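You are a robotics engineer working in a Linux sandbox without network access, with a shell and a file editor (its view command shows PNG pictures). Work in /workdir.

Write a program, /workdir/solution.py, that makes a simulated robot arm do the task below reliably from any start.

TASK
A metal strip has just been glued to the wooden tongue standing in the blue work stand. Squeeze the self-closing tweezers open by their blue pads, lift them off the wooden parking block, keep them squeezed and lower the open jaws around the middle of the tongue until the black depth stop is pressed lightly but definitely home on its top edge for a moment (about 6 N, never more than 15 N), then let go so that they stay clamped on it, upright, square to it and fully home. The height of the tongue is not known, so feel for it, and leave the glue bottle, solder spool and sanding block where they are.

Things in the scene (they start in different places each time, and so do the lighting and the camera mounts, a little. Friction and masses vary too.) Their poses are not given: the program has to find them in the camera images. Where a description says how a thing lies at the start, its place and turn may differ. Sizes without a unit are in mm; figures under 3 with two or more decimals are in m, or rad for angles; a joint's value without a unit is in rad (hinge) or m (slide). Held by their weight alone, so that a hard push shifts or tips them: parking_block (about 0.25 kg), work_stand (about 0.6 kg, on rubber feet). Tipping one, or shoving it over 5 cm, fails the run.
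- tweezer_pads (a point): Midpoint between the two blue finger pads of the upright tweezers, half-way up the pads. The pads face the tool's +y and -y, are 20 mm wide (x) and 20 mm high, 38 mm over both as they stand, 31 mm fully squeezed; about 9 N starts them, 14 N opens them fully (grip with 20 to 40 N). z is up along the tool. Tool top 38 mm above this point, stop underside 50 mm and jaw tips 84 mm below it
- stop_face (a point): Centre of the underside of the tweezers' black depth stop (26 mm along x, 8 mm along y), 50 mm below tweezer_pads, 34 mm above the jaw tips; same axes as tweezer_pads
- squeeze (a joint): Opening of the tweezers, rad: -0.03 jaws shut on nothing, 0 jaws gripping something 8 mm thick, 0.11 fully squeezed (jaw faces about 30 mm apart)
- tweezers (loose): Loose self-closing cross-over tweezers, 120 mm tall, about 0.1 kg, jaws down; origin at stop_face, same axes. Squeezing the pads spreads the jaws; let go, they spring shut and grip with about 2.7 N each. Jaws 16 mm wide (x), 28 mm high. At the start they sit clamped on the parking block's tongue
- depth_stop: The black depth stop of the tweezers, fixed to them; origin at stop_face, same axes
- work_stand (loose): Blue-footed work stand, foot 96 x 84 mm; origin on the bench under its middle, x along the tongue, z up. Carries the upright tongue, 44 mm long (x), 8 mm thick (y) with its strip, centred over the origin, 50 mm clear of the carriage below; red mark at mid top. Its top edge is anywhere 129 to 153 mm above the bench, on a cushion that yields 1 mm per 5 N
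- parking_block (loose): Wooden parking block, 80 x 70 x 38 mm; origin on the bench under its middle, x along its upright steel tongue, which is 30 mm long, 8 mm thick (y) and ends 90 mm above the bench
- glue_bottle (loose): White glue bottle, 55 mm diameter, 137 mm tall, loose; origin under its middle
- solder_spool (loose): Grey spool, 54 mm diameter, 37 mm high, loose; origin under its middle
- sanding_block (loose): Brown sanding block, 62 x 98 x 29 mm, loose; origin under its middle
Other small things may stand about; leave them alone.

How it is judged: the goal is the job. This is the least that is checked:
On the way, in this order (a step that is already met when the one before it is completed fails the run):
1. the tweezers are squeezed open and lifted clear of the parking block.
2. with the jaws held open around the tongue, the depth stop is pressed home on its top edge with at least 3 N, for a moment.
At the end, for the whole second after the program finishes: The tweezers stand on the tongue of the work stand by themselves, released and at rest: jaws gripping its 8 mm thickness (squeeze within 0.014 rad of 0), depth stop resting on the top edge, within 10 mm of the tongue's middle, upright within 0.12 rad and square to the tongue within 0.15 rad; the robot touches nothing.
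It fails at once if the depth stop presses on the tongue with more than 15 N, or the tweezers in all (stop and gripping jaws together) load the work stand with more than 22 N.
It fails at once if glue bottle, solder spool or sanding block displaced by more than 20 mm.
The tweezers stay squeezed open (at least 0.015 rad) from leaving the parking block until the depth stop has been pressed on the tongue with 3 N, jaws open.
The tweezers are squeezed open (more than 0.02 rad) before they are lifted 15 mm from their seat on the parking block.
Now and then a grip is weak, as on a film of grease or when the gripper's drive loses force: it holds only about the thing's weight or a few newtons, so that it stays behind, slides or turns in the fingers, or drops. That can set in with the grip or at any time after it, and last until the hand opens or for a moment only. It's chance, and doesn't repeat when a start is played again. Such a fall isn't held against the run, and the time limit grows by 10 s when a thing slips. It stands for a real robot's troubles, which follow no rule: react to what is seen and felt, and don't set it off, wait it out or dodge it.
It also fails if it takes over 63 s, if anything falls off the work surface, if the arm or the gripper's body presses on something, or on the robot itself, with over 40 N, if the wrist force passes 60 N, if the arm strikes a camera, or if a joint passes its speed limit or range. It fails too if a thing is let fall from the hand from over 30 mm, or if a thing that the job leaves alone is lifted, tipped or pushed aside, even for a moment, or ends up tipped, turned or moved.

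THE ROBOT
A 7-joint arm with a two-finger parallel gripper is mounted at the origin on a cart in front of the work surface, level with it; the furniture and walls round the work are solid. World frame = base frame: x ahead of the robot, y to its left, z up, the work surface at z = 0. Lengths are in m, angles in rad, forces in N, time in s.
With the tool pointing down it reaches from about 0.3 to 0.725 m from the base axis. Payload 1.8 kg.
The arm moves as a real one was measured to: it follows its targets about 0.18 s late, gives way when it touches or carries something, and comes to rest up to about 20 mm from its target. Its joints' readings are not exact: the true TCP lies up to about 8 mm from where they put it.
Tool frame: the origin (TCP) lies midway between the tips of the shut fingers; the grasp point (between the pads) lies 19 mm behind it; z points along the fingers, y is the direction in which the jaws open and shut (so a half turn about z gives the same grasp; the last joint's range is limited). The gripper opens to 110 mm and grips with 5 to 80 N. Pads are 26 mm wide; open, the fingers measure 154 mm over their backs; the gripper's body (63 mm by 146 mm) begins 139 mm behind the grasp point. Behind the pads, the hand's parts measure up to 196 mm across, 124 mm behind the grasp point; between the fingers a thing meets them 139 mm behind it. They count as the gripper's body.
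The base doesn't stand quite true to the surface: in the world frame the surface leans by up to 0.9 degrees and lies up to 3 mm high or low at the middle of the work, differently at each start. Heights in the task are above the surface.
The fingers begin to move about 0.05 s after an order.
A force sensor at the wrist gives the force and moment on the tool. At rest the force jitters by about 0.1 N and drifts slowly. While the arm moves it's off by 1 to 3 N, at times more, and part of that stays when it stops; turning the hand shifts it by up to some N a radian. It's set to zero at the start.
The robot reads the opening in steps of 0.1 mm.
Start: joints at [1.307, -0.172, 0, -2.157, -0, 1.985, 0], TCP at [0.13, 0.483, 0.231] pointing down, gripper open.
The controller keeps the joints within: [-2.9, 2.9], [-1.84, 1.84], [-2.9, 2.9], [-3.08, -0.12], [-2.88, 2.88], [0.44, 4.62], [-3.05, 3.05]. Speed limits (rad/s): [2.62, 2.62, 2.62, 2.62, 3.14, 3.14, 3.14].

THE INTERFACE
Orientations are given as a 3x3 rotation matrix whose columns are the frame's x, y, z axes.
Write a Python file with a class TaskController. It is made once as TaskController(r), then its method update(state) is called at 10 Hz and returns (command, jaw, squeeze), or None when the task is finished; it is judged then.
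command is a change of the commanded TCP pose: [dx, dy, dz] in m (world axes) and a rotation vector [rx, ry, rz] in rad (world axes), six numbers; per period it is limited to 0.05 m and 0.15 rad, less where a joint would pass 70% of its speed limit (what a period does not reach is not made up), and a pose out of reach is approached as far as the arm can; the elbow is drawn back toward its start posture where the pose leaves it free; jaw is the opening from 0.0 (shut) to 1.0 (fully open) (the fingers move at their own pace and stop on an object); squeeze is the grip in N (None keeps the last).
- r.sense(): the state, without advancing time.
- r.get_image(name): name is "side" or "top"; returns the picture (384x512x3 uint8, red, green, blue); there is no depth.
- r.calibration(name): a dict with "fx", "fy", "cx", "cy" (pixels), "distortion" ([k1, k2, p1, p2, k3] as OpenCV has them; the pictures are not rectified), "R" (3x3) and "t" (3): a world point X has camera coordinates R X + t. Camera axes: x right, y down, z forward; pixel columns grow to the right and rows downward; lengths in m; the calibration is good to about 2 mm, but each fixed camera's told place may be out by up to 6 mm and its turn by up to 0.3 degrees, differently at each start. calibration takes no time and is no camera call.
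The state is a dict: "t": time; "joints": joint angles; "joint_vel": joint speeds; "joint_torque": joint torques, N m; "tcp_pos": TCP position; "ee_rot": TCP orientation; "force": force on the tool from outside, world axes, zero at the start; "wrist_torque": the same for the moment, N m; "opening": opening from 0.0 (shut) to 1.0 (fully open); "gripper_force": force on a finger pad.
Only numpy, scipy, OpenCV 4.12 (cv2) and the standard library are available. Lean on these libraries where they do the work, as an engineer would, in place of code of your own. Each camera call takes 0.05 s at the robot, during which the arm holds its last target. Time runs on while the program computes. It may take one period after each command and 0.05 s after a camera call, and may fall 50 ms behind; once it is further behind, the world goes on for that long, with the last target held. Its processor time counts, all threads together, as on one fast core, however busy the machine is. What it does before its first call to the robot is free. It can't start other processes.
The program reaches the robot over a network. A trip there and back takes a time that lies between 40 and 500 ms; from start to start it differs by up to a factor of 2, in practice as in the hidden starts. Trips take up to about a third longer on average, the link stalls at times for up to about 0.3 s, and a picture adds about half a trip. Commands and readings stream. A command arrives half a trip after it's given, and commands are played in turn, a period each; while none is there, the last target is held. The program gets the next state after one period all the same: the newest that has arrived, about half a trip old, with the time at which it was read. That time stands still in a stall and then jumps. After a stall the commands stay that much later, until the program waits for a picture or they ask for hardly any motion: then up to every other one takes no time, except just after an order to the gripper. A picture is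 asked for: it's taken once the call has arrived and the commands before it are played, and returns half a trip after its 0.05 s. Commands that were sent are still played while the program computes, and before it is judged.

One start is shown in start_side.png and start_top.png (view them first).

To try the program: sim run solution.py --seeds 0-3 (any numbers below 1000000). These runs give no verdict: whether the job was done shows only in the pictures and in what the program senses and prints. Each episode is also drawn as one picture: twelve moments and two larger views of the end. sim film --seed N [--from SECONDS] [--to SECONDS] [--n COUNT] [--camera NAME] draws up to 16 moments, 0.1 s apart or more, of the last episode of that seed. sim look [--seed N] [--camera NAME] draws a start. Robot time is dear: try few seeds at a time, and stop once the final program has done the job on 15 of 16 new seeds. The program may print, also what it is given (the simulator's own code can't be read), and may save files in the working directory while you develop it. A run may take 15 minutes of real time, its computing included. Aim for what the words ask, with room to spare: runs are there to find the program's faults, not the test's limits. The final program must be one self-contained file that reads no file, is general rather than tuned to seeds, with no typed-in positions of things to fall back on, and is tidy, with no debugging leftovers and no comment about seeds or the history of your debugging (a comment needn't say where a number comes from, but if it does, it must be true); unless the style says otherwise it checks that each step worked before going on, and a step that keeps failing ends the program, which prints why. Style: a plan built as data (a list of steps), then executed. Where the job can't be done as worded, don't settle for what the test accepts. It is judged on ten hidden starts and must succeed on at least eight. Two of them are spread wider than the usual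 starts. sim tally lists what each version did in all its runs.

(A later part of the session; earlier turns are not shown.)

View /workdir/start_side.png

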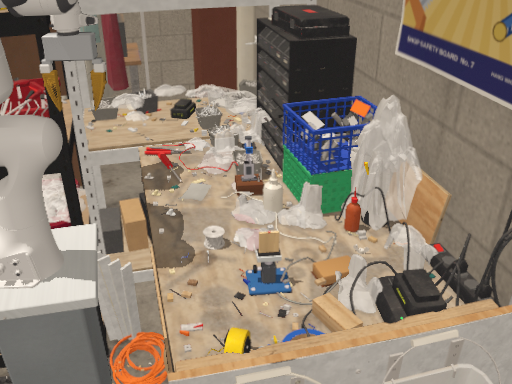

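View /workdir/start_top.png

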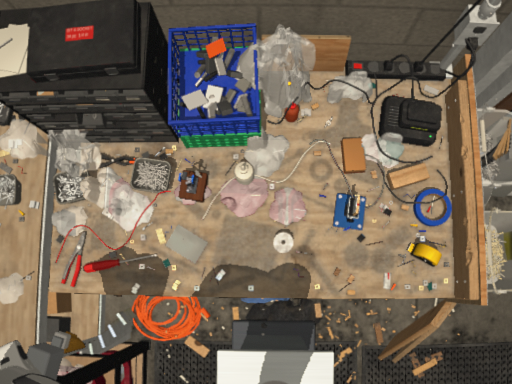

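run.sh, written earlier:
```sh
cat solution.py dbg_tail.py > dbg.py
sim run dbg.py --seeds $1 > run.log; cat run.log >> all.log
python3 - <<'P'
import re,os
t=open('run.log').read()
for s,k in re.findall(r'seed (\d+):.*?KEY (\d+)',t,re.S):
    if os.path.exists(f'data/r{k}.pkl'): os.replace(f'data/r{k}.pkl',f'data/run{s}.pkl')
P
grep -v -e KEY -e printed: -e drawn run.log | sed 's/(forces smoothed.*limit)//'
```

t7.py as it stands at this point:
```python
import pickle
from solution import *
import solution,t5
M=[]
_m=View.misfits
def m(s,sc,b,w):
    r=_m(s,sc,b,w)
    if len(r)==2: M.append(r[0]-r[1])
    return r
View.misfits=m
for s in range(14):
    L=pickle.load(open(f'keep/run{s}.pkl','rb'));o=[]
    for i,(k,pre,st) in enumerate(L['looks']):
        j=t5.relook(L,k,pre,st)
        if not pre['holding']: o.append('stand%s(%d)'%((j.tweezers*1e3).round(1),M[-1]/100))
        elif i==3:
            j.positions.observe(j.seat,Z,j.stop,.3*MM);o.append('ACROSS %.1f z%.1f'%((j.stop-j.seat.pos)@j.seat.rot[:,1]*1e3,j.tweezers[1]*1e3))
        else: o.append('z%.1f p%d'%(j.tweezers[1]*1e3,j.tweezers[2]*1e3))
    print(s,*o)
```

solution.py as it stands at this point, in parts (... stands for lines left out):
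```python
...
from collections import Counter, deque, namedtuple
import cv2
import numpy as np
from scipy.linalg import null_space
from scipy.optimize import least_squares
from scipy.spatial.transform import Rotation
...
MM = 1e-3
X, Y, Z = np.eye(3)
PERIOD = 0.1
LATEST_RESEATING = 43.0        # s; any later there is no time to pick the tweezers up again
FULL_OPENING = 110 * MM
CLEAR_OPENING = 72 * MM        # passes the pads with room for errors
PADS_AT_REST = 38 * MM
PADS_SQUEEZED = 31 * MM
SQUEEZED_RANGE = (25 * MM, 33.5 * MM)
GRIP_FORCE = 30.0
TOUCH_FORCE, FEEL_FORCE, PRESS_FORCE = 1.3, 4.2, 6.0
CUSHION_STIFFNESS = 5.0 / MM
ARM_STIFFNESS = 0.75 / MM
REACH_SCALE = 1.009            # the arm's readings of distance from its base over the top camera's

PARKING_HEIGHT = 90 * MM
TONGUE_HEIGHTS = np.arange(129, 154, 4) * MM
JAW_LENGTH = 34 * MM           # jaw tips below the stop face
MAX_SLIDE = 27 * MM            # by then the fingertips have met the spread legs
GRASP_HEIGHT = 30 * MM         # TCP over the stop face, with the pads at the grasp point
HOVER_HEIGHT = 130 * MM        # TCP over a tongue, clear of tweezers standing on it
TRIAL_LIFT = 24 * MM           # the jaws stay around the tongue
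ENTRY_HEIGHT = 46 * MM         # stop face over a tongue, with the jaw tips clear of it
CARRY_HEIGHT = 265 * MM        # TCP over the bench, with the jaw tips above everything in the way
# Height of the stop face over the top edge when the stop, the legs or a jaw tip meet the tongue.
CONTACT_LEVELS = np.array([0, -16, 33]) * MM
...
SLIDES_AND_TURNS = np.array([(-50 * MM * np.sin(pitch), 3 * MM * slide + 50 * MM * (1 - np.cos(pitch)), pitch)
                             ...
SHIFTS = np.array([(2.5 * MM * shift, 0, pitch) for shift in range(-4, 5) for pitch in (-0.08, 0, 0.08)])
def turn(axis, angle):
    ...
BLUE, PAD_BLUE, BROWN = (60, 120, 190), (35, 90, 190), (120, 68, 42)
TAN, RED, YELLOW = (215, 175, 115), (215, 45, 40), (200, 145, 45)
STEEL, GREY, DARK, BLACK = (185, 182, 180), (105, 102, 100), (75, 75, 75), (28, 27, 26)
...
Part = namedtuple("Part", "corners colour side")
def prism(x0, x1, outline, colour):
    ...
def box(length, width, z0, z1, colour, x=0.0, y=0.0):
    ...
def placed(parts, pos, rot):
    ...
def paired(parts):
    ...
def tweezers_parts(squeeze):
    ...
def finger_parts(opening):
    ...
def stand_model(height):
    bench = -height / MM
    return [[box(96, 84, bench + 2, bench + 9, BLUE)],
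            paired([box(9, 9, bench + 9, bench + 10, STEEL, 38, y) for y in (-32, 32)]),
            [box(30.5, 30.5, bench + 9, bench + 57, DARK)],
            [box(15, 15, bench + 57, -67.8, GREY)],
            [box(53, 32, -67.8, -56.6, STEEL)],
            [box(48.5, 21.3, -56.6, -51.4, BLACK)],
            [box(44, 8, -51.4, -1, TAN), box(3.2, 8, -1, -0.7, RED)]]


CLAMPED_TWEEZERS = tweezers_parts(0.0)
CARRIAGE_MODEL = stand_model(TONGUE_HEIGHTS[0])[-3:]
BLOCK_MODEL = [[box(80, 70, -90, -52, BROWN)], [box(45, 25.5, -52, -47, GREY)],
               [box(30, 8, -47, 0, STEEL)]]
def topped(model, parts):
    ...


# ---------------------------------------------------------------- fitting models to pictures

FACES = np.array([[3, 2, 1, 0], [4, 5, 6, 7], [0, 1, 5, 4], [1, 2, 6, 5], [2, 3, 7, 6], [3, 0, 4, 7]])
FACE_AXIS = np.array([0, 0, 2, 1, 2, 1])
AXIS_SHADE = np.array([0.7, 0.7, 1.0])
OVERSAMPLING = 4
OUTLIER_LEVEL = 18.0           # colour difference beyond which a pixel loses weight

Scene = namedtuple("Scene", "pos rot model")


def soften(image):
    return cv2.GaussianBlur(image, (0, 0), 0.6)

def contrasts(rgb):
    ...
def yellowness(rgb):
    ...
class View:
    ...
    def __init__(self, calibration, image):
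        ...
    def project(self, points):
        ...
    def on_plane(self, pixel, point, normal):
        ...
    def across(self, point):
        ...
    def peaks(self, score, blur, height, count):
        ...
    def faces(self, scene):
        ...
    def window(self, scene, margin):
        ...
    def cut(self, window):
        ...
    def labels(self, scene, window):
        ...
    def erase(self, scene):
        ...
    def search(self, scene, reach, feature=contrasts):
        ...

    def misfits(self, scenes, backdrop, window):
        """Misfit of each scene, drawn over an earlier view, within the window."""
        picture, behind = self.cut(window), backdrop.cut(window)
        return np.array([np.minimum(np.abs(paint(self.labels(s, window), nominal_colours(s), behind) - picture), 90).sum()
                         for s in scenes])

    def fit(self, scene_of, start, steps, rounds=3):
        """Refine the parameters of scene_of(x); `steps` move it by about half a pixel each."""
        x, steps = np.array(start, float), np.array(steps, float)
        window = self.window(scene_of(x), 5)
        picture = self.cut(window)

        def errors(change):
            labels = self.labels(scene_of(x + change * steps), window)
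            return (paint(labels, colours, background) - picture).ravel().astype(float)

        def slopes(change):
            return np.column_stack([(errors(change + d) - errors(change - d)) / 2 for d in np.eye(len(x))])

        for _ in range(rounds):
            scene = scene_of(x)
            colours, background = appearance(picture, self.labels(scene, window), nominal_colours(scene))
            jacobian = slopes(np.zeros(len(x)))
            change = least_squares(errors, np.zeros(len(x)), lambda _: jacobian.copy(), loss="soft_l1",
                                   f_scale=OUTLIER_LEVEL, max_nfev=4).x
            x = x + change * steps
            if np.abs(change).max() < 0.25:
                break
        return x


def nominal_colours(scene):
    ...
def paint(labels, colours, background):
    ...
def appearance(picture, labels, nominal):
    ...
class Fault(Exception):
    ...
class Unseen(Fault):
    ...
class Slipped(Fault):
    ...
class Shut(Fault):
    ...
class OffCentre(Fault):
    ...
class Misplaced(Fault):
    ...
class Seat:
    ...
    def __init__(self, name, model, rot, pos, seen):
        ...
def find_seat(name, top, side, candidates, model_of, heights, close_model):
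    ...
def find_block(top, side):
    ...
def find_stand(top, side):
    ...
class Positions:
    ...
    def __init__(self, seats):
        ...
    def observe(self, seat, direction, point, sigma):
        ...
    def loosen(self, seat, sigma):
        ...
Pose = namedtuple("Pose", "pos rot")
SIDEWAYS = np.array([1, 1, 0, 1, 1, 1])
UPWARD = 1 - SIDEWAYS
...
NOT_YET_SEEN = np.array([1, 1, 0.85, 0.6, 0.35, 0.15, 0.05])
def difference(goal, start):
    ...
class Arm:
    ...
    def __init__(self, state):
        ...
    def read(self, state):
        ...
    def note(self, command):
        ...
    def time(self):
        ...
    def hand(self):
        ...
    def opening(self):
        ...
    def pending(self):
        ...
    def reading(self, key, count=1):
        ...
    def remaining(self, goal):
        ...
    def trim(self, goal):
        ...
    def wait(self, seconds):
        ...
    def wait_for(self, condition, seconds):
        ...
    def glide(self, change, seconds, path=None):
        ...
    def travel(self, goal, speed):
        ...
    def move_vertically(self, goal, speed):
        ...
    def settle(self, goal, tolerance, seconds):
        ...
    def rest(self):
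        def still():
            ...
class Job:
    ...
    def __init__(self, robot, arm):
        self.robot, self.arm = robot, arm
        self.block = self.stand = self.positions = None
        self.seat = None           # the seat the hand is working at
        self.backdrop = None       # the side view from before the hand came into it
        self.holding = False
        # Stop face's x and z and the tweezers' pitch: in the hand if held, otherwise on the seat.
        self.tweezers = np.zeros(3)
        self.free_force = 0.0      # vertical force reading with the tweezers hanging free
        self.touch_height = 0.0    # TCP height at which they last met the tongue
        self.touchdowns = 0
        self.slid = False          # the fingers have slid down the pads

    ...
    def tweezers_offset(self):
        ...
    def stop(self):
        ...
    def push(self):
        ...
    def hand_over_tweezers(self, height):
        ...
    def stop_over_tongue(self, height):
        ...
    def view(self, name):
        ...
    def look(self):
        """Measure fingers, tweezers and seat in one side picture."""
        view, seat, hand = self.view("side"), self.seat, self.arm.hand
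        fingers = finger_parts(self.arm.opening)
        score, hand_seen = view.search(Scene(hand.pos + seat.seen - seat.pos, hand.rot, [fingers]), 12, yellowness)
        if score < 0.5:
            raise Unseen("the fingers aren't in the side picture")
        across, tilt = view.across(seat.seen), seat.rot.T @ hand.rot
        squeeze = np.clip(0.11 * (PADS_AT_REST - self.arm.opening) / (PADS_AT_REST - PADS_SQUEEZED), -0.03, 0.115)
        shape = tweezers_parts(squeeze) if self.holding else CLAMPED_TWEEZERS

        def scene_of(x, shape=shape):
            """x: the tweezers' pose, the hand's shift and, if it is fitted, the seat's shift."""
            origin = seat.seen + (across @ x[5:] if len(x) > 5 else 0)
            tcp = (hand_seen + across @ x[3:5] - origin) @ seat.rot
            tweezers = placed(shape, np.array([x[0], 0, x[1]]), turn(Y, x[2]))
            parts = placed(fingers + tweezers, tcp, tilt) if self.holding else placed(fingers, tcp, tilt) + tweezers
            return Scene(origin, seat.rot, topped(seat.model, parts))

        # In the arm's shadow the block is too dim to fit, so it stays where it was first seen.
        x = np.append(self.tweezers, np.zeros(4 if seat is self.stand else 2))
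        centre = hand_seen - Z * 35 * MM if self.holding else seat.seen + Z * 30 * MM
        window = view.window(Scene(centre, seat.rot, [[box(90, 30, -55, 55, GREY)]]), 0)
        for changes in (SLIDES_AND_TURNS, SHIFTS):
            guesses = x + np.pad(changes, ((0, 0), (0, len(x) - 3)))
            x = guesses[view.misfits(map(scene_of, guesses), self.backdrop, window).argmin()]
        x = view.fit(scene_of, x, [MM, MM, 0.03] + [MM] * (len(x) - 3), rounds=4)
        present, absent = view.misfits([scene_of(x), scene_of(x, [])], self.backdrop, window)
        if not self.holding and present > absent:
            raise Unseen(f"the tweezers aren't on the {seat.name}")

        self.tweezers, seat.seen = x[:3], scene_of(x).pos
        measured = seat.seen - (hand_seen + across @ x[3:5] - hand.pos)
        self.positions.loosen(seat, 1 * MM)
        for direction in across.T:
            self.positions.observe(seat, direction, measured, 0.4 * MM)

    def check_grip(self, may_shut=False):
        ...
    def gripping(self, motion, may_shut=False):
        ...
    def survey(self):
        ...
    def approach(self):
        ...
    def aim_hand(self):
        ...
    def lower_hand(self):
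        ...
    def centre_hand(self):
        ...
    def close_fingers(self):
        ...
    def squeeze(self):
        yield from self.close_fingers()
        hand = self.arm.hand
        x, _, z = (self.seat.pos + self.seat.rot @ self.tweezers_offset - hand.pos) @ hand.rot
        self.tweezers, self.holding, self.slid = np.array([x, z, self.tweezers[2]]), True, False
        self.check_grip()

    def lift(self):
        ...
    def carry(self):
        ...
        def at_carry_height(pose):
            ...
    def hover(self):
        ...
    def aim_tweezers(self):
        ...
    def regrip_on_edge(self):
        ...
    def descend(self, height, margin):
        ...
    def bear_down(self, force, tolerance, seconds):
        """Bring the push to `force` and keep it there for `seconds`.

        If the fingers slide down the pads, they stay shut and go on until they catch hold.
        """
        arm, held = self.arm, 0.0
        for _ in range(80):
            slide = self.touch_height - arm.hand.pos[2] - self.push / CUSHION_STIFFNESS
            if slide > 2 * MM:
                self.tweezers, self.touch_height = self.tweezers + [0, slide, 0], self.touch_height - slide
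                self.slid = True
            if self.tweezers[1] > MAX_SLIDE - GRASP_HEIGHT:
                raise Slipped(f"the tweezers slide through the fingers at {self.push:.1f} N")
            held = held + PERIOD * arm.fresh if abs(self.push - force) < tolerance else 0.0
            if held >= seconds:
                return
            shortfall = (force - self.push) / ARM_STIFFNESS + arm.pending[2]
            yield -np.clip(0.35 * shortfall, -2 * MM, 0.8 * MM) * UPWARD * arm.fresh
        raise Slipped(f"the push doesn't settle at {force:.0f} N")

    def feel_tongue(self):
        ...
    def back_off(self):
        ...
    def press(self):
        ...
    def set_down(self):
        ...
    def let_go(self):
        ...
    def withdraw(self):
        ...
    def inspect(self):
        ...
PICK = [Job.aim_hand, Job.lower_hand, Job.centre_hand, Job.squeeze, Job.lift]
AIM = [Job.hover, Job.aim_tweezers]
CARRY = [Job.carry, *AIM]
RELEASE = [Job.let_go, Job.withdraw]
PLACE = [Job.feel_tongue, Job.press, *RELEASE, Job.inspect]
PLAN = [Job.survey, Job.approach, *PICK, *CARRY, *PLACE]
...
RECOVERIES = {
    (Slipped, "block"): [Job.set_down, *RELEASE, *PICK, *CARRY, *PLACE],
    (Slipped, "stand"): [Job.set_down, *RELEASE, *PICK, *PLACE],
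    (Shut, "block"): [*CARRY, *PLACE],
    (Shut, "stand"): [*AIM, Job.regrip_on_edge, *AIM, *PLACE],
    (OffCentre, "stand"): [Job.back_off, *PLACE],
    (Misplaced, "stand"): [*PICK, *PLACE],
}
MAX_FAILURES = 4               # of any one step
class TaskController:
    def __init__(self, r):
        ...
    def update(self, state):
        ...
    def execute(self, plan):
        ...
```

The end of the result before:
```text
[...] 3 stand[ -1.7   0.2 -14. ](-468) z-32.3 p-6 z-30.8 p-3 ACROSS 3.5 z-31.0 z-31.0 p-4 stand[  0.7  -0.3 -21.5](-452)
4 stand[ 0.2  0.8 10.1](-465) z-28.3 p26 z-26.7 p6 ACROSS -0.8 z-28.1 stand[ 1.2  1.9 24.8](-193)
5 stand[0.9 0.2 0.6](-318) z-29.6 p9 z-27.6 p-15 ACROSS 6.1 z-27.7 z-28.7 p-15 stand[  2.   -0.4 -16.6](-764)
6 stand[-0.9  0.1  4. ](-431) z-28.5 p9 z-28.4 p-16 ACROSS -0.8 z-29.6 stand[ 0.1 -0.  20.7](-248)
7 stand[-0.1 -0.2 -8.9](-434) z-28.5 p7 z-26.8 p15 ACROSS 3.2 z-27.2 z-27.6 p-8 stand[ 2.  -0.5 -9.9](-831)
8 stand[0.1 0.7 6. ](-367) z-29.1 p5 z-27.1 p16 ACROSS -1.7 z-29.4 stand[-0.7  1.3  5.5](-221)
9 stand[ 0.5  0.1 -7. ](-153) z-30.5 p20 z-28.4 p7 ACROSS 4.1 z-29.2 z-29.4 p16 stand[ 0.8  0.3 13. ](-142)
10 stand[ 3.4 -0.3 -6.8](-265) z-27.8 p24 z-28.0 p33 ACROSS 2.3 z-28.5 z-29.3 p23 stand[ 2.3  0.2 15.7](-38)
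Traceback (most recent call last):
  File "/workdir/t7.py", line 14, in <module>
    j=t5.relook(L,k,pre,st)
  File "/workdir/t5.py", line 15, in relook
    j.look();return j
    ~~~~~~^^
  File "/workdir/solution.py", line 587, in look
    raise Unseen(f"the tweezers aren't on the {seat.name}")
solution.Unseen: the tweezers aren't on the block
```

```bash
cd /workdir; python3 - <<'E'
s=open('solution.py').read()
def rep(a,b):
    global s
    assert s.count(a)==1,(a,s.count(a)); s=s.replace(a,b)
rep('''            [box(15, 15, bench + 57, -67.8, GREY)],
            [box(53, 32, -67.8, -56.6, STEEL)],
            [box(48.5, 21.3, -56.6, -51.4, BLACK)],
            [box(44, 8, -51.4, -1, TAN), box(3.2, 8, -1, -0.7, RED)]]''','''            [box(15, 15, bench + 57, -68.2, GREY)],
            [box(53, 32, -68.2, -57, STEEL)],
            [box(48.5, 21.3, -57, -51.8, BLACK)],
            [box(44, 8, -51.8, -1.4, TAN), box(3.2, 8, -1.4, -1.1, RED)]]''')
a=s.index("        picture, behind = self.cut(window)");b=s.index("    def fit(self")
s=s[:a]+'''        picture, behind = self.cut(window), backdrop.cut(window)
        behind = behind * cv2.blur(picture, (31, 31)) / (cv2.blur(behind, (31, 31)) + 1) if NORM else behind
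        haze = np.maximum(np.percentile(picture, 0.5, axis=(0, 1)) - 25, 0)
        drawn = (paint(self.labels(s, window), haze + nominal_colours(s) * (1 - haze / 255), behind) for s in scenes)
        return np.array([np.minimum(np.abs(drawing - picture), 90).sum() for drawing in drawn])

    def is_blue(self, point):
        red, _, blue = cv2.getRectSubPix(self.image, (3, 3), tuple(self.project(point)[0])).mean((0, 1))
        return blue > red + 10

'''+s[b:]
rep('''        present, absent = view.misfits([scene_of(x), scene_of(x, [])], self.backdrop, window)
        if not self.holding and present > absent:
''','''        pads = np.array([[0, -1, 0], [0, 1, 0]]) * PADS_AT_REST / 2 + turn(Y, x[2]) @ Z * 50 * MM + [x[0], 0, x[1]]
        if not self.holding and not any(view.is_blue(seat.seen + seat.rot @ pad) for pad in pads):
''')
rep("def scene_of(x, shape=shape):","def scene_of(x):")
rep("OVERSAMPLING = 4\n","OVERSAMPLING = 4\nNORM=0\n")
open('solution.py','w').write(s)
E
cat > t7.py <<'E'
import pickle,sys
from solution import *
import solution,t5
solution.NORM=int(sys.argv[1])
B=[]
def ib(self,point):
    red, _, blue = cv2.getRectSubPix(self.image, (3, 3), tuple(self.project(point)[0])).mean((0, 1));B.append(blue-red);return blue>red+10
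View.is_blue=ib
rng=np.random.default_rng(1);bad=0;n=0
for s in range(14):
    L=pickle.load(open(f'keep/run{s}.pkl','rb'));o=[]
    for i,(k,pre,st) in enumerate(L['looks']):
        j=t5.relook(L,k,pre,st)
        if not pre['holding']: o.append('stand%s(%d)'%((j.tweezers*1e3).round(1),B[-1]))
        elif i==3:
            j.positions.observe(j.seat,Z,j.stop,.3*MM);o.append('ACROSS %.1f z%.1f'%((j.stop-j.seat.pos)@j.seat.rot[:,1]*1e3,j.tweezers[1]*1e3))
        else: o.append('z%.1f p%d'%(j.tweezers[1]*1e3,j.tweezers[2]*1e3))
        for _ in range(3):
            p=rng.uniform(-.3,.3);d=np.array([-.05*np.sin(p)+rng.uniform(-.003,.003),rng.uniform(-.01,.02),p]);n+=1
            try: e=t5.relook(L,k,pre,st,d).tweezers-j.tweezers
            except Fault: e=np.ones(3)
            if np.any(abs(e)>[.002,.002,.06]): bad+=1;o.append('BAD%s'%(e*1e3).round())
    print(s,*o)
print(bad,n)
E
export OMP_NUM_THREADS=1; python3 t7.py 0 > a.txt & python3 t7.py 1 > b.txt; wait; cat a.txt b.txt
```

```text
0 stand[2.4 0.8 1.1](65) z-28.3 p11 z-28.3 p16 ACROSS -2.6 z-28.6 stand[ 0.7 -0.4 35.8](69)
1 stand[-0.9 -0.6 12. ](70) z-27.6 p23 z-26.4 p9 ACROSS 4.0 z-26.4 z-26.8 p10 stand[-2.9  1.3  7.3](66)
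2 stand[ 0.5  0.3 -2.6](77) z-29.5 p-5 z-29.8 p8 ACROSS 2.9 z-30.2 z-30.6 p4 z-30.9 p-1 stand[-0.7 -0.1 10.3](80)
3 stand[ -1.7   0.2 -14. ](57) z-32.3 p-6 z-30.6 p-3 ACROSS 3.3 z-31.0 z-30.9 p-5 stand[  0.7  -0.7 -22.2](55)
4 stand[ 0.2  0.8 10.1](34) z-28.4 p30 z-26.2 p10 ACROSS -1.5 z-28.1 stand[ 1.   1.1 25.3](39)
5 stand[0.9 0.2 0.6](51) z-28.4 p8 z-27.6 p-14 ACROSS 5.4 z-27.8 z-28.7 p-15 stand[  1.8  -0.4 -15.8](47)
6 stand[-0.9  0.1  4. ](71) z-28.5 p9 z-28.4 p-15 ACROSS -1.3 z-29.6 stand[ 0.3 -0.2 21.8](66)
7 stand[-0.1 -0.2 -8.9](45) z-28.5 p7 z-26.8 p16 ACROSS 2.7 z-27.2 z-27.7 p-10 stand[ 1.8 -1.1 -7.4](66)
8 stand[0.1 0.7 6. ](16) z-29.0 p5 z-28.2 p18 ACROSS -2.3 z-29.3 stand[-0.4  0.6  5.4](16)
9 stand[ 0.5  0.1 -7. ](29) z-30.5 p20 z-28.3 p9 ACROSS 3.7 z-29.2 z-29.3 p16 stand[ 0.9  0.  13.4](29)
10 stand[ 3.4 -0.3 -6.8](49) z-27.6 p21 z-27.7 p25 ACROSS 2.3 z-28.7 z-29.2 p31 stand[ 2.1  0.2 14.7](19)
11 stand[  0.3   0.2 -10.6](53) z-31.4 p-8 z-33.1 p10 ACROSS -1.1 z-32.5 z-32.5 p-12 stand[ -0.4   1.3 -24.4](51) stand[-0.3  0.5 -6.4](51)
12 stand[  0.4   0.3 -13.1](61) z-28.5 p31 z-27.1 p-20 ACROSS 5.4 z-27.7 z-27.9 p-34 stand[ -1.8  -0.5 -12.8](63) stand[-1.8 -0.1  6.3](63)
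13 stand[ 1.   0.3 12.1](70) z-27.6 p30 z-27.2 p2 ACROSS 4.4 z-27.4 z-27.7 p4 stand[0.7 0.2 8.3](68) stand[ 0.7  0.4 26.3](63)
0 252
0 stand[2.4 0.8 1.1](65) z-28.3 p11 z-28.3 p16 ACROSS -2.6 z-28.6 stand[ 0.7 -0.4 35.8](69)
1 stand[-0.9 -0.6 12. ](70) z-27.6 p23 z-26.4 p9 ACROSS 4.0 z-26.4 z-26.8 p10 stand[-2.9  1.3  7.3](66)
2 stand[ 0.5  0.3 -2.6](77) z-29.5 p-5 z-29.8 p8 ACROSS 2.9 z-30.2 z-30.6 p4 z-30.9 p-1 stand[-0.7 -0.1 10.3](80)
3 stand[ -1.7   0.2 -14. ](57) z-32.3 p-14 z-30.6 p-3 ACROSS 3.3 z-31.0 z-30.9 p-5 stand[  0.7  -0.7 -22.2](55)
4 stand[ 0.2  0.8 10.1](34) z-28.4 p40 z-26.5 p-9 ACROSS -1.5 z-28.1 stand[ 1.   1.1 25.3](39)
5 stand[0.9 0.2 0.6](51) z-29.6 p9 z-27.6 p-9 ACROSS 5.6 z-27.8 z-28.7 p-15 stand[  1.8  -0.4 -15.8](47)
6 stand[-0.9  0.1  4. ](71) z-28.5 p9 z-28.4 p-15 ACROSS -1.3 z-29.6 stand[ 0.3 -0.2 21.8](66)
7 stand[-0.1 -0.2 -8.9](45) z-28.5 p7 z-26.8 p16 ACROSS 2.7 z-27.2 z-27.7 p-10 stand[ 1.8 -1.1 -7.4](66)
8 stand[0.1 0.7 6. ](16) z-29.0 p5 z-28.2 p18 ACROSS -2.3 z-29.3 stand[-0.4  0.6  5.4](16)
9 stand[ 0.5  0.1 -7. ](29) z-30.4 p27 z-28.3 p9 ACROSS 3.7 z-29.2 z-29.3 p16 stand[ 0.9  0.  13.4](29)
10 stand[ 3.4 -0.3 -6.8](49) z-27.9 p31 z-27.7 p25 ACROSS 2.3 z-28.7 z-29.2 p31 stand[ 2.1  0.2 14.7](19)
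11 stand[  0.3   0.2 -10.6](53) z-31.4 p-8 z-33.1 p10 ACROSS -1.1 z-32.5 z-32.5 p-12 stand[ -0.4   1.3 -24.4](51) stand[-0.3  0.5 -6.4](51)
12 stand[  0.4   0.3 -13.1](61) z-28.5 p31 z-26.9 p-17 ACROSS 5.4 z-27.7 z-27.9 p-34 stand[ -1.8  -0.5 -12.8](63) stand[-1.8 -0.1  6.3](63)
13 stand[ 0.9  0.2 18.3](69) z-29.0 p36 z-26.6 p6 ACROSS 4.4 z-27.4 z-27.7 p4 stand[ 0.6 -0.1  8.3](68) stand[ 0.7  0.4 26.3](63)
0 252
```

```bash
cd /workdir; python3 - <<'E'
s=open('solution.py').read()
def rep(a,b):
    global s
    assert s.count(a)==1,(a,s.count(a)); s=s.replace(a,b)
rep("NORM=0\n","")
rep("        behind = behind * cv2.blur(picture, (31, 31)) / (cv2.blur(behind, (31, 31)) + 1) if NORM else behind\n","")
rep("return blue > red + 10","return blue > red")
rep("if not self.holding and not any(","if self.handled and not self.holding and not any(")
rep("        self.holding = False\n        # Stop","        self.holding = False\n        self.handled = False       # the tweezers have been gripped at least once\n        # Stop")
rep("        self.tweezers, self.holding, self.slid = np.array([x, z, self.tweezers[2]]), True, False\n","        self.tweezers = np.array([x, z, self.tweezers[2]])\n        self.holding, self.handled, self.slid = True, True, False\n")
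rep("MAX_SLIDE = 27 * MM            # by then the fingertips have met the spread legs\n","")
rep("if self.tweezers[1] > MAX_SLIDE - GRASP_HEIGHT:","if self.tweezers[1] > 3 * MM:      # the fingertips are past the stop")
rep('''            yield -np.clip(0.35 * shortfall, -2 * MM, 0.8 * MM) * UPWARD * arm.fresh''','''            step = np.clip(0.35 * shortfall, -2 * MM, 0.8 * MM)
            if self.slid and self.push < force - tolerance:
                step = 0.9 * MM
            yield -step * UPWARD * arm.fresh''')
open('solution.py','w').write(s)
E
cat > inj.py <<'E'

_MODE={'0.517':('miss',9),'0.541':('miss',-9.5),'0.563':('miss',14),'0.410':('weak','carry'),'0.475':('weak','squeeze'),'0.437':('weak','press'),'0.488':('deep',0)}
_sv=Job.survey
def survey(self):
    global GRASP_HEIGHT
    yield from _sv(self)
    self.mode=min(_MODE.items(),key=lambda m:abs(float(m[0])-self.stand.pos[0]/REACH_SCALE))[1]; print('  MODE',self.mode)
    if self.mode[0]=='deep': GRASP_HEIGHT=6*MM
def err(self):
    if self.mode[0]=='miss':
        ray=self.stand.seen-self.backdrop.eye; self.stand.pos=self.stand.pos+ray*self.mode[1]*MM/(ray@self.stand.rot[:,1])
        yield from self.arm.settle(self.stop_over_tongue(ENTRY_HEIGHT),1.5*MM,2)
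PLAN=[survey, Job.approach, *PICK, *CARRY, err, *PLACE]
_T0=TaskController
class TaskController(_T0):
    weak=0;n=0
    def update(s,st):
        o=super().update(st)
        m=getattr(s.job,'mode',(0,0)); g=s.commands.gi_yieldfrom
        if o and m[0]=='weak':
            if g.__name__==m[1]: s.n+=1
            if s.weak==0 and s.n>(25 if m[1]=='carry' else 2): s.weak=1; print('  weak on',st['t'])
            if s.weak==1 and s.n>8 and o[1]*.11>.044 and o[1]>st['opening']: s.weak=2; print('  weak off',st['t'])
            if s.weak==1: o=(o[0],o[1],5.)
        return o
E
bash run.sh 0-6 inj.py
```

```text
seed 0: ran (54.03 s, 1.94 s of it while the program computed)
  peaks : {'wrist_N': 4.21, 'joint_speed': 0.31}
    block at (0.500, -0.235), 90 mm high, turned 0.23 rad, match 0.81
    stand at (0.517, 0.116), 131 mm high, turned -0.50 rad, match 0.64
      MODE ('miss', 9)
       look t=5.9 tw [ 2.4  0.6 -0.1] moved [ 2.4  0.6 -0.1] dpos [-3.8  0.8 -0.2] dseen [0. 0. 0.] cpu 0.23
    pads felt -6.1 mm from the middle of the hand
       look t=14.5 tw [  0.1 -28.9   7.3] moved [ 1.1 -0.1  7.5] dpos [ 0.7 -0.8 -1.1] dseen [0. 0. 0.] cpu 0.31
       look t=20.9 tw [ -0.2 -28.6  13.3] moved [-0.3  0.3  6. ] dpos [-1.   0.6  3.8] dseen [ 0.7 -0.3 -0.3] cpu 0.26
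       look t=32.3 tw [ -1.2 -26.9  29.7] moved [-1.   1.6 16.3] dpos [ 0.1 -0.3 -0.5] dseen [-0.1 -0.1 -0.3] cpu 0.25
    32.3 s, feel_tongue: touched down -2.3 mm along and +6.7 mm across the tongue, pitch +0.03 rad
       look t=39.0 tw [ -0.4 -28.2  26.7] moved [ 0.7 -5.6 -3. ] dpos [ 0.4 -0.5 -0.5] dseen [-0.  0.  0.] cpu 0.20
    39.0 s, feel_tongue: touched down +4.0 mm along and +5.0 mm across the tongue, pitch +0.01 rad
       look t=45.9 tw [ -0.3 -28.9  22.9] moved [ 0.1 -9.8 -3.8] dpos [-0.6 -0.  -0.2] dseen [-0.4  0.  -0.1] cpu 0.12
    45.9 s, feel_tongue: touched down +0.2 mm along and +0.9 mm across the tongue, pitch +0.02 rad
       look t=52.5 tw [ -0.5 -29.1  24.3] moved [-0.2 -9.   1.5] dpos [-0.3 -0.1 -0.1] dseen [-0.2 -0.  -0.1] cpu 0.17
    52.5 s, feel_tongue: touched down -0.5 mm along and +0.6 mm across the tongue, pitch +0.02 rad
    giving up: feel_tongue failed 4 time(s), touched down -0.5 mm along and +0.6 mm across the tongue, pitch +0.02 rad
       survey 0.0, approach 1.4, aim_hand 5.7, lower_hand 6.1, centre_hand 8.4, squeeze 11.9, lift 12.9, carry 14.3, hover 19.0, aim_tweezers 20.6, err 22.5, feel_tongue 23.5, back_off 31.8, feel_tongue 34.6, back_off 38.7, feel_tongue 41.5, back_off 45.6, feel_tongue 48.1, end 52.2
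seed 1: ran (42.02 s, 1.69 s of it while the program computed)
  peaks : {'wrist_N': 8.6, 'joint_speed': 0.28}
    block at (0.494, 0.132), 90 mm high, turned -0.10 rad, match 0.80
    stand at (0.541, -0.151), 150 mm high, turned 0.45 rad, match 0.63
      MODE ('miss', -9.5)
       look t=4.8 tw [-0.9 -0.5 11.6] moved [-0.9 -0.5 11.6] dpos [ 4.8 -1.9 -2.9] dseen [0. 0. 0.] cpu 0.17
    pads felt -9.1 mm from the middle of the hand
       look t=13.0 tw [ -1.9 -24.8  17. ] moved [-0.6  0.9  5.3] dpos [ 0.2 -0.5 -1. ] dseen [0. 0. 0.] cpu 0.19
       look t=19.0 tw [ -1.8 -24.7   8.7] moved [ 0.   0.1 -8.3] dpos [ 0.6 -0.6 -2.9] dseen [ 0.7 -0.1  0.2] cpu 0.29
       look t=28.6 tw [ -1.8 -25.1  12.3] moved [ 0.1 -0.4  3.6] dpos [ 0.6 -0.2 -0.1] dseen [ 0.2 -0.   0. ] cpu 0.27
    28.6 s, feel_tongue: touched down -6.0 mm along and -6.5 mm across the tongue, pitch +0.01 rad
       look t=35.0 tw [ -1.8 -25.4  14.1] moved [-0.1 -0.3  1.8] dpos [0.3 0.  0.1] dseen [ 0.2 -0.1 -0.1] cpu 0.24
    touched down +1.0 mm along and -1.3 mm across the tongue, pitch +0.01 rad
    pressed home with 5.9 N
       look t=40.3 tw [1.2 0.2 0.9] moved [-0.1  0.2  0.9] dpos [-0.5  0.  -0.1] dseen [-0.1 -0.  -0.1] cpu 0.24
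    the tweezers stand +1.2 mm from the middle, stop +0.2 mm over the edge, pitch +0.00 rad
    done after 40.6 s
       survey 0.0, approach 1.3, aim_hand 4.5, lower_hand 5.0, centre_hand 7.4, squeeze 10.1, lift 11.4, carry 12.8, hover 17.1, aim_tweezers 18.7, err 20.6, feel_tongue 21.9, back_off 28.4, feel_tongue 30.8, press 34.7, let_go 36.7, withdraw 37.9, inspect 40.1, end 40.6
seed 2: ran (42.58 s, 2.05 s of it while the program computed)
  peaks : {'wrist_N': 8.93, 'joint_speed': 0.25}
    block at (0.438, -0.069), 90 mm high, turned -0.44 rad, match 0.82
    stand at (0.563, 0.200), 145 mm high, turned -0.42 rad, match 0.64
      MODE ('miss', 14)
       look t=5.9 tw [ 0.7  0.6 -4.9] moved [ 0.7  0.6 -4.9] dpos [-3.6 -0.7 -2.6] dseen [0. 0. 0.] cpu 0.24
    pads felt -4.9 mm from the middle of the hand
       look t=14.4 tw [  0.7 -28.7 -12.1] moved [-1.1  0.3 -7.3] dpos [ 0.1 -0.5 -0.8] dseen [0. 0. 0.] cpu 0.24
       look t=20.5 tw [  0.4 -28.8   0.4] moved [-0.4 -0.2 12.5] dpos [-1.1  0.3  1.9] dseen [ 0.2 -0.1 -0. ] cpu 0.24
       look t=26.9 tw [ -0.5 -28.7  14.1] moved [-0.9  0.1 13.8] dpos [-0.   0.2  0.5] dseen [0. 0. 0.] cpu 0.20
    26.9 s, feel_tongue: touched down -2.7 mm along and +13.8 mm across the tongue, pitch +0.01 rad
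       look t=35.5 tw [  0.4 -30.3  -9.1] moved [  0.9  -1.5 -23.3] dpos [-0.3 -0.9 -1.2] dseen [ 0. -0.  0.] cpu 0.20
    touched down -0.3 mm along and +0.5 mm across the tongue, pitch -0.01 rad
    pressed home with 5.8 N
       look t=41.0 tw [-1.  -0.4  6. ] moved [-0.9 -0.4  6. ] dpos [-0.3  0.6  0.7] dseen [-0.  0.  0.] cpu 0.18
    the tweezers stand -1.0 mm from the middle, stop -0.4 mm over the edge, pitch +0.01 rad
    done after 41.2 s
       survey 0.0, approach 1.8, aim_hand 5.6, lower_hand 6.2, centre_hand 8.5, squeeze 11.7, lift 12.7, carry 14.1, hover 18.6, aim_tweezers 20.1, err 21.9, feel_tongue 24.0, back_off 26.6, feel_tongue 30.0, press 35.3, let_go 37.2, withdraw 38.6, inspect 40.7, end 41.2
seed 3: ran (42.08 s, 1.93 s of it while the program computed)
  peaks : {'wrist_N': 8.74, 'joint_speed': 0.25}
    block at (0.426, 0.055), 90 mm high, turned -0.33 rad, match 0.77
    stand at (0.410, -0.132), 143 mm high, turned 0.08 rad, match 0.66
      MODE ('weak', 'carry')
       look t=5.1 tw [ -1.3   0.1 -19.3] moved [ -1.3   0.1 -19.3] dpos [-1.4 -0.3 -1. ] dseen [0. 0. 0.] cpu 0.19
    pads felt +2.5 mm from the middle of the hand
       look t=13.4 tw [  1.  -31.6 -25. ] moved [-1.1  0.4 -5.6] dpos [ 0.4 -0.2 -0.3] dseen [0. 0. 0.] cpu 0.19
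      weak on 16.0583
       look t=19.1 tw [  0.7 -35.4   0.3] moved [-0.3 -3.9 25.2] dpos [-0.7 -0.3 -2.1] dseen [-0.2 -0.1 -0.1] cpu 0.30
    20.7 s, feel_tongue: the fingers have given way and the jaws have shut
       look t=22.1 tw [  0.7 -35.5   0.1] moved [ 0.  -0.  -0.2] dpos [0. 0. 0.] dseen [-0. -0. -0.] cpu 0.21
      weak off 25.5667
       look t=28.1 tw [  1.2 -33.1 -20.2] moved [  0.5   2.3 -20.3] dpos [ 0.1 -0.1 -0.1] dseen [-0. -0. -0.] cpu 0.17
       look t=35.3 tw [  0.9 -32.9  -6. ] moved [-0.2  0.2 14.3] dpos [ 0.  -0.2 -0.4] dseen [ 0. -0. -0.] cpu 0.21
    touched down +0.1 mm along and -0.1 mm across the tongue, pitch -0.01 rad
    pressed home with 5.8 N
       look t=40.5 tw [ 0.7 -0.4 -7.7] moved [ 0.2 -0.4 -7.7] dpos [-0.2  0.9  1. ] dseen [0. 0. 0.] cpu 0.24
    the tweezers stand +0.7 mm from the middle, stop -0.4 mm over the edge, pitch -0.01 rad
    done after 40.7 s
       survey 0.0, approach 1.4, aim_hand 4.9, lower_hand 5.3, centre_hand 7.8, squeeze 11.0, lift 11.8, carry 13.2, hover 17.1, aim_tweezers 18.8, hover 20.7, aim_tweezers 21.9, regrip_on_edge 23.3, hover 26.7, aim_tweezers 27.9, feel_tongue 29.2, press 35.1, let_go 36.9, withdraw 38.2, inspect 40.2, end 40.7
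seed 4: ran (43.61 s, 1.48 s of it while the program computed)
  peaks : {'wrist_N': 8.17, 'joint_speed': 0.22}
    block at (0.533, -0.083), 90 mm high, turned -0.34 rad, match 0.83
    stand at (0.475, 0.286), 150 mm high, turned -0.43 rad, match 0.68
      MODE ('weak', 'squeeze')
       look t=5.4 tw [0.2 0.7 9.9] moved [0.2 0.7 9.9] dpos [ 6.1 -0.5  1.7] dseen [0. 0. 0.] cpu 0.18
    pads felt -5.7 mm from the middle of the hand
      weak on 11.9167
    13.9 s, squeeze: the fingers have given way and the jaws have shut on the tongue
      weak off 14.225
       look t=16.7 tw [0.3 0.8 9.6] moved [0.  0.1 9.6] dpos [-0.2 -0.  -0.2] dseen [0. 0. 0.] cpu 0.14
    pads felt +0.1 mm from the middle of the hand
       look t=24.1 tw [  1.2 -33.9  19.1] moved [-0.4  1.2  9.5] dpos [ 0.5 -0.6 -0.7] dseen [0. 0. 0.] cpu 0.17
       look t=30.0 tw [  0.9 -34.6   1.3] moved [ -0.4  -0.7 -17.7] dpos [ 2.9 -0.2 -0.1] dseen [ 0.6 -0.3 -0.4] cpu 0.13
       look t=37.0 tw [  0.4 -35.9   5.5] moved [-0.5 -1.3  4.2] dpos [ 0.1 -0.1 -0.1] dseen [ 0.2 -0.1 -0.2] cpu 0.19
    touched down -0.1 mm along and -0.7 mm across the tongue, pitch +0.00 rad
    pressed home with 5.7 N
       look t=42.0 tw [ 0.1  0.6 27.5] moved [-0.   0.6 27.5] dpos [-0.2  0.  -0. ] dseen [-0.1  0.  -0. ] cpu 0.13
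    the tweezers stand +0.1 mm from the middle, stop +0.6 mm over the edge, pitch +0.03 rad
    done after 42.2 s
       survey 0.0, approach 1.2, aim_hand 5.1, lower_hand 5.6, centre_hand 7.8, squeeze 11.7, let_go 13.9, withdraw 14.5, aim_hand 16.5, lower_hand 17.0, centre_hand 19.2, squeeze 22.1, lift 22.6, carry 23.9, hover 28.6, aim_tweezers 29.8, feel_tongue 31.4, press 36.8, let_go 38.6, withdraw 39.8, inspect 41.8, end 42.2
seed 5: stopped at 63.00 s: out of time (63.0 s, 1.81 s of it while the program computed)
  peaks : {'wrist_N': 5.17, 'joint_speed': 0.2}
    block at (0.571, 0.083), 90 mm high, turned -0.44 rad, match 0.61
    stand at (0.437, -0.259), 153 mm high, turned -0.22 rad, match 0.66
      MODE ('weak', 'press')
       look t=5.4 tw [1.  0.3 0.7] moved [1.  0.3 0.7] dpos [ 5.  -1.1 -0.4] dseen [0. 0. 0.] cpu 0.20
    pads felt -5.3 mm from the middle of the hand
       look t=14.5 tw [  1.6 -27.1   5.6] moved [0.4 1.  4.9] dpos [ 0.7 -0.3 -0.2] dseen [0. 0. 0.] cpu 0.19
       look t=21.0 tw [  1.7 -26.1 -17.4] moved [  0.1   1.  -23. ] dpos [-3.  -0.7 -5. ] dseen [0.1 0.  0.1] cpu 0.26
       look t=27.9 tw [  1.4 -26.3   1.3] moved [-0.3 -0.1 18.8] dpos [ 0.7 -0.   0.2] dseen [ 0.3 -0.   0. ] cpu 0.24
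    touched down -0.5 mm along and +2.3 mm across the tongue, pitch -0.00 rad
      weak on 28.2583
    28.5 s, press: the fingers have given way and the jaws have shut on the tongue
       look t=31.4 tw [-0.  -0.3 -7.4] moved [-0.7 -0.4 -7.4] dpos [-0.8  0.4  0.2] dseen [-0.1 -0.  -0.1] cpu 0.30
    pads felt -0.7 mm from the middle of the hand
    38.6 s, squeeze: the fingers have given way and the jaws have shut on the tongue
       look t=41.6 tw [-0.1 -0.5 -7.9] moved [-0.1 -0.5 -7.9] dpos [-0.1  0.1  0.1] dseen [ 0. -0. -0.] cpu 0.20
    pads felt -0.7 mm from the middle of the hand
    48.5 s, squeeze: the fingers have given way and the jaws have shut on the tongue
       look t=51.5 tw [-0.1 -0.6 -8.4] moved [ 0.  -0.6 -8.4] dpos [-0.  -0.1 -0.2] dseen [-0.  0.  0.] cpu 0.23
    pads felt -0.2 mm from the middle of the hand
    58.7 s, squeeze: the fingers have given way and the jaws have shut on the tongue
       look t=61.7 tw [-0.  -0.3 -7.4] moved [ 0.  -0.3 -7.4] dpos [-0.1  0.1  0.1] dseen [-0.1  0.  -0. ] cpu 0.19
seed 6: ran (35.28 s, 1.47 s of it while the program computed)
  peaks : {'wrist_N': 8.33, 'joint_speed': 0.24}
    block at (0.497, -0.192), 90 mm high, turned -0.17 rad, match 0.84
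    stand at (0.488, 0.175), 153 mm high, turned -0.13 rad, match 0.71
      MODE ('deep', 0)
       look t=5.8 tw [-1.1  0.3  4. ] moved [-1.1  0.3  4. ] dpos [-3.6  2.4  3. ] dseen [0. 0. 0.] cpu 0.20
    pads felt -3.6 mm from the middle of the hand
       look t=14.2 tw [-0.5 -6.1 17.2] moved [ 0.6  0.1 13.3] dpos [ 0.2 -0.6 -0.9] dseen [0. 0. 0.] cpu 0.19
       look t=21.4 tw [ -1.4  -5.3 -27.7] moved [ -0.9   0.8 -44.9] dpos [ 4.5 -0.1  1.6] dseen [0.2 0.  0.2] cpu 0.23
       look t=28.4 tw [-1.8 -7.2  7.5] moved [-0.4 -2.  35.1] dpos [-0.6 -0.1 -0.6] dseen [-0.2  0.1  0.1] cpu 0.21
    touched down +0.5 mm along and -0.3 mm across the tongue, pitch +0.01 rad
    pressed home with 5.8 N
       look t=33.7 tw [ 0.3 -0.3 18.2] moved [-0.5 -0.3 18.2] dpos [0.3 0.7 0.9] dseen [ 0.2 -0.   0. ] cpu 0.16
    the tweezers stand +0.3 mm from the middle, stop -0.3 mm over the edge, pitch +0.02 rad
    done after 33.9 s
       survey 0.0, approach 1.4, aim_hand 5.6, lower_hand 6.1, centre_hand 8.6, squeeze 11.7, lift 12.6, carry 14.0, hover 19.0, aim_tweezers 21.0, feel_tongue 22.8, press 28.1, let_go 30.0, withdraw 31.2, inspect 33.5, end 33.9
7 run
```

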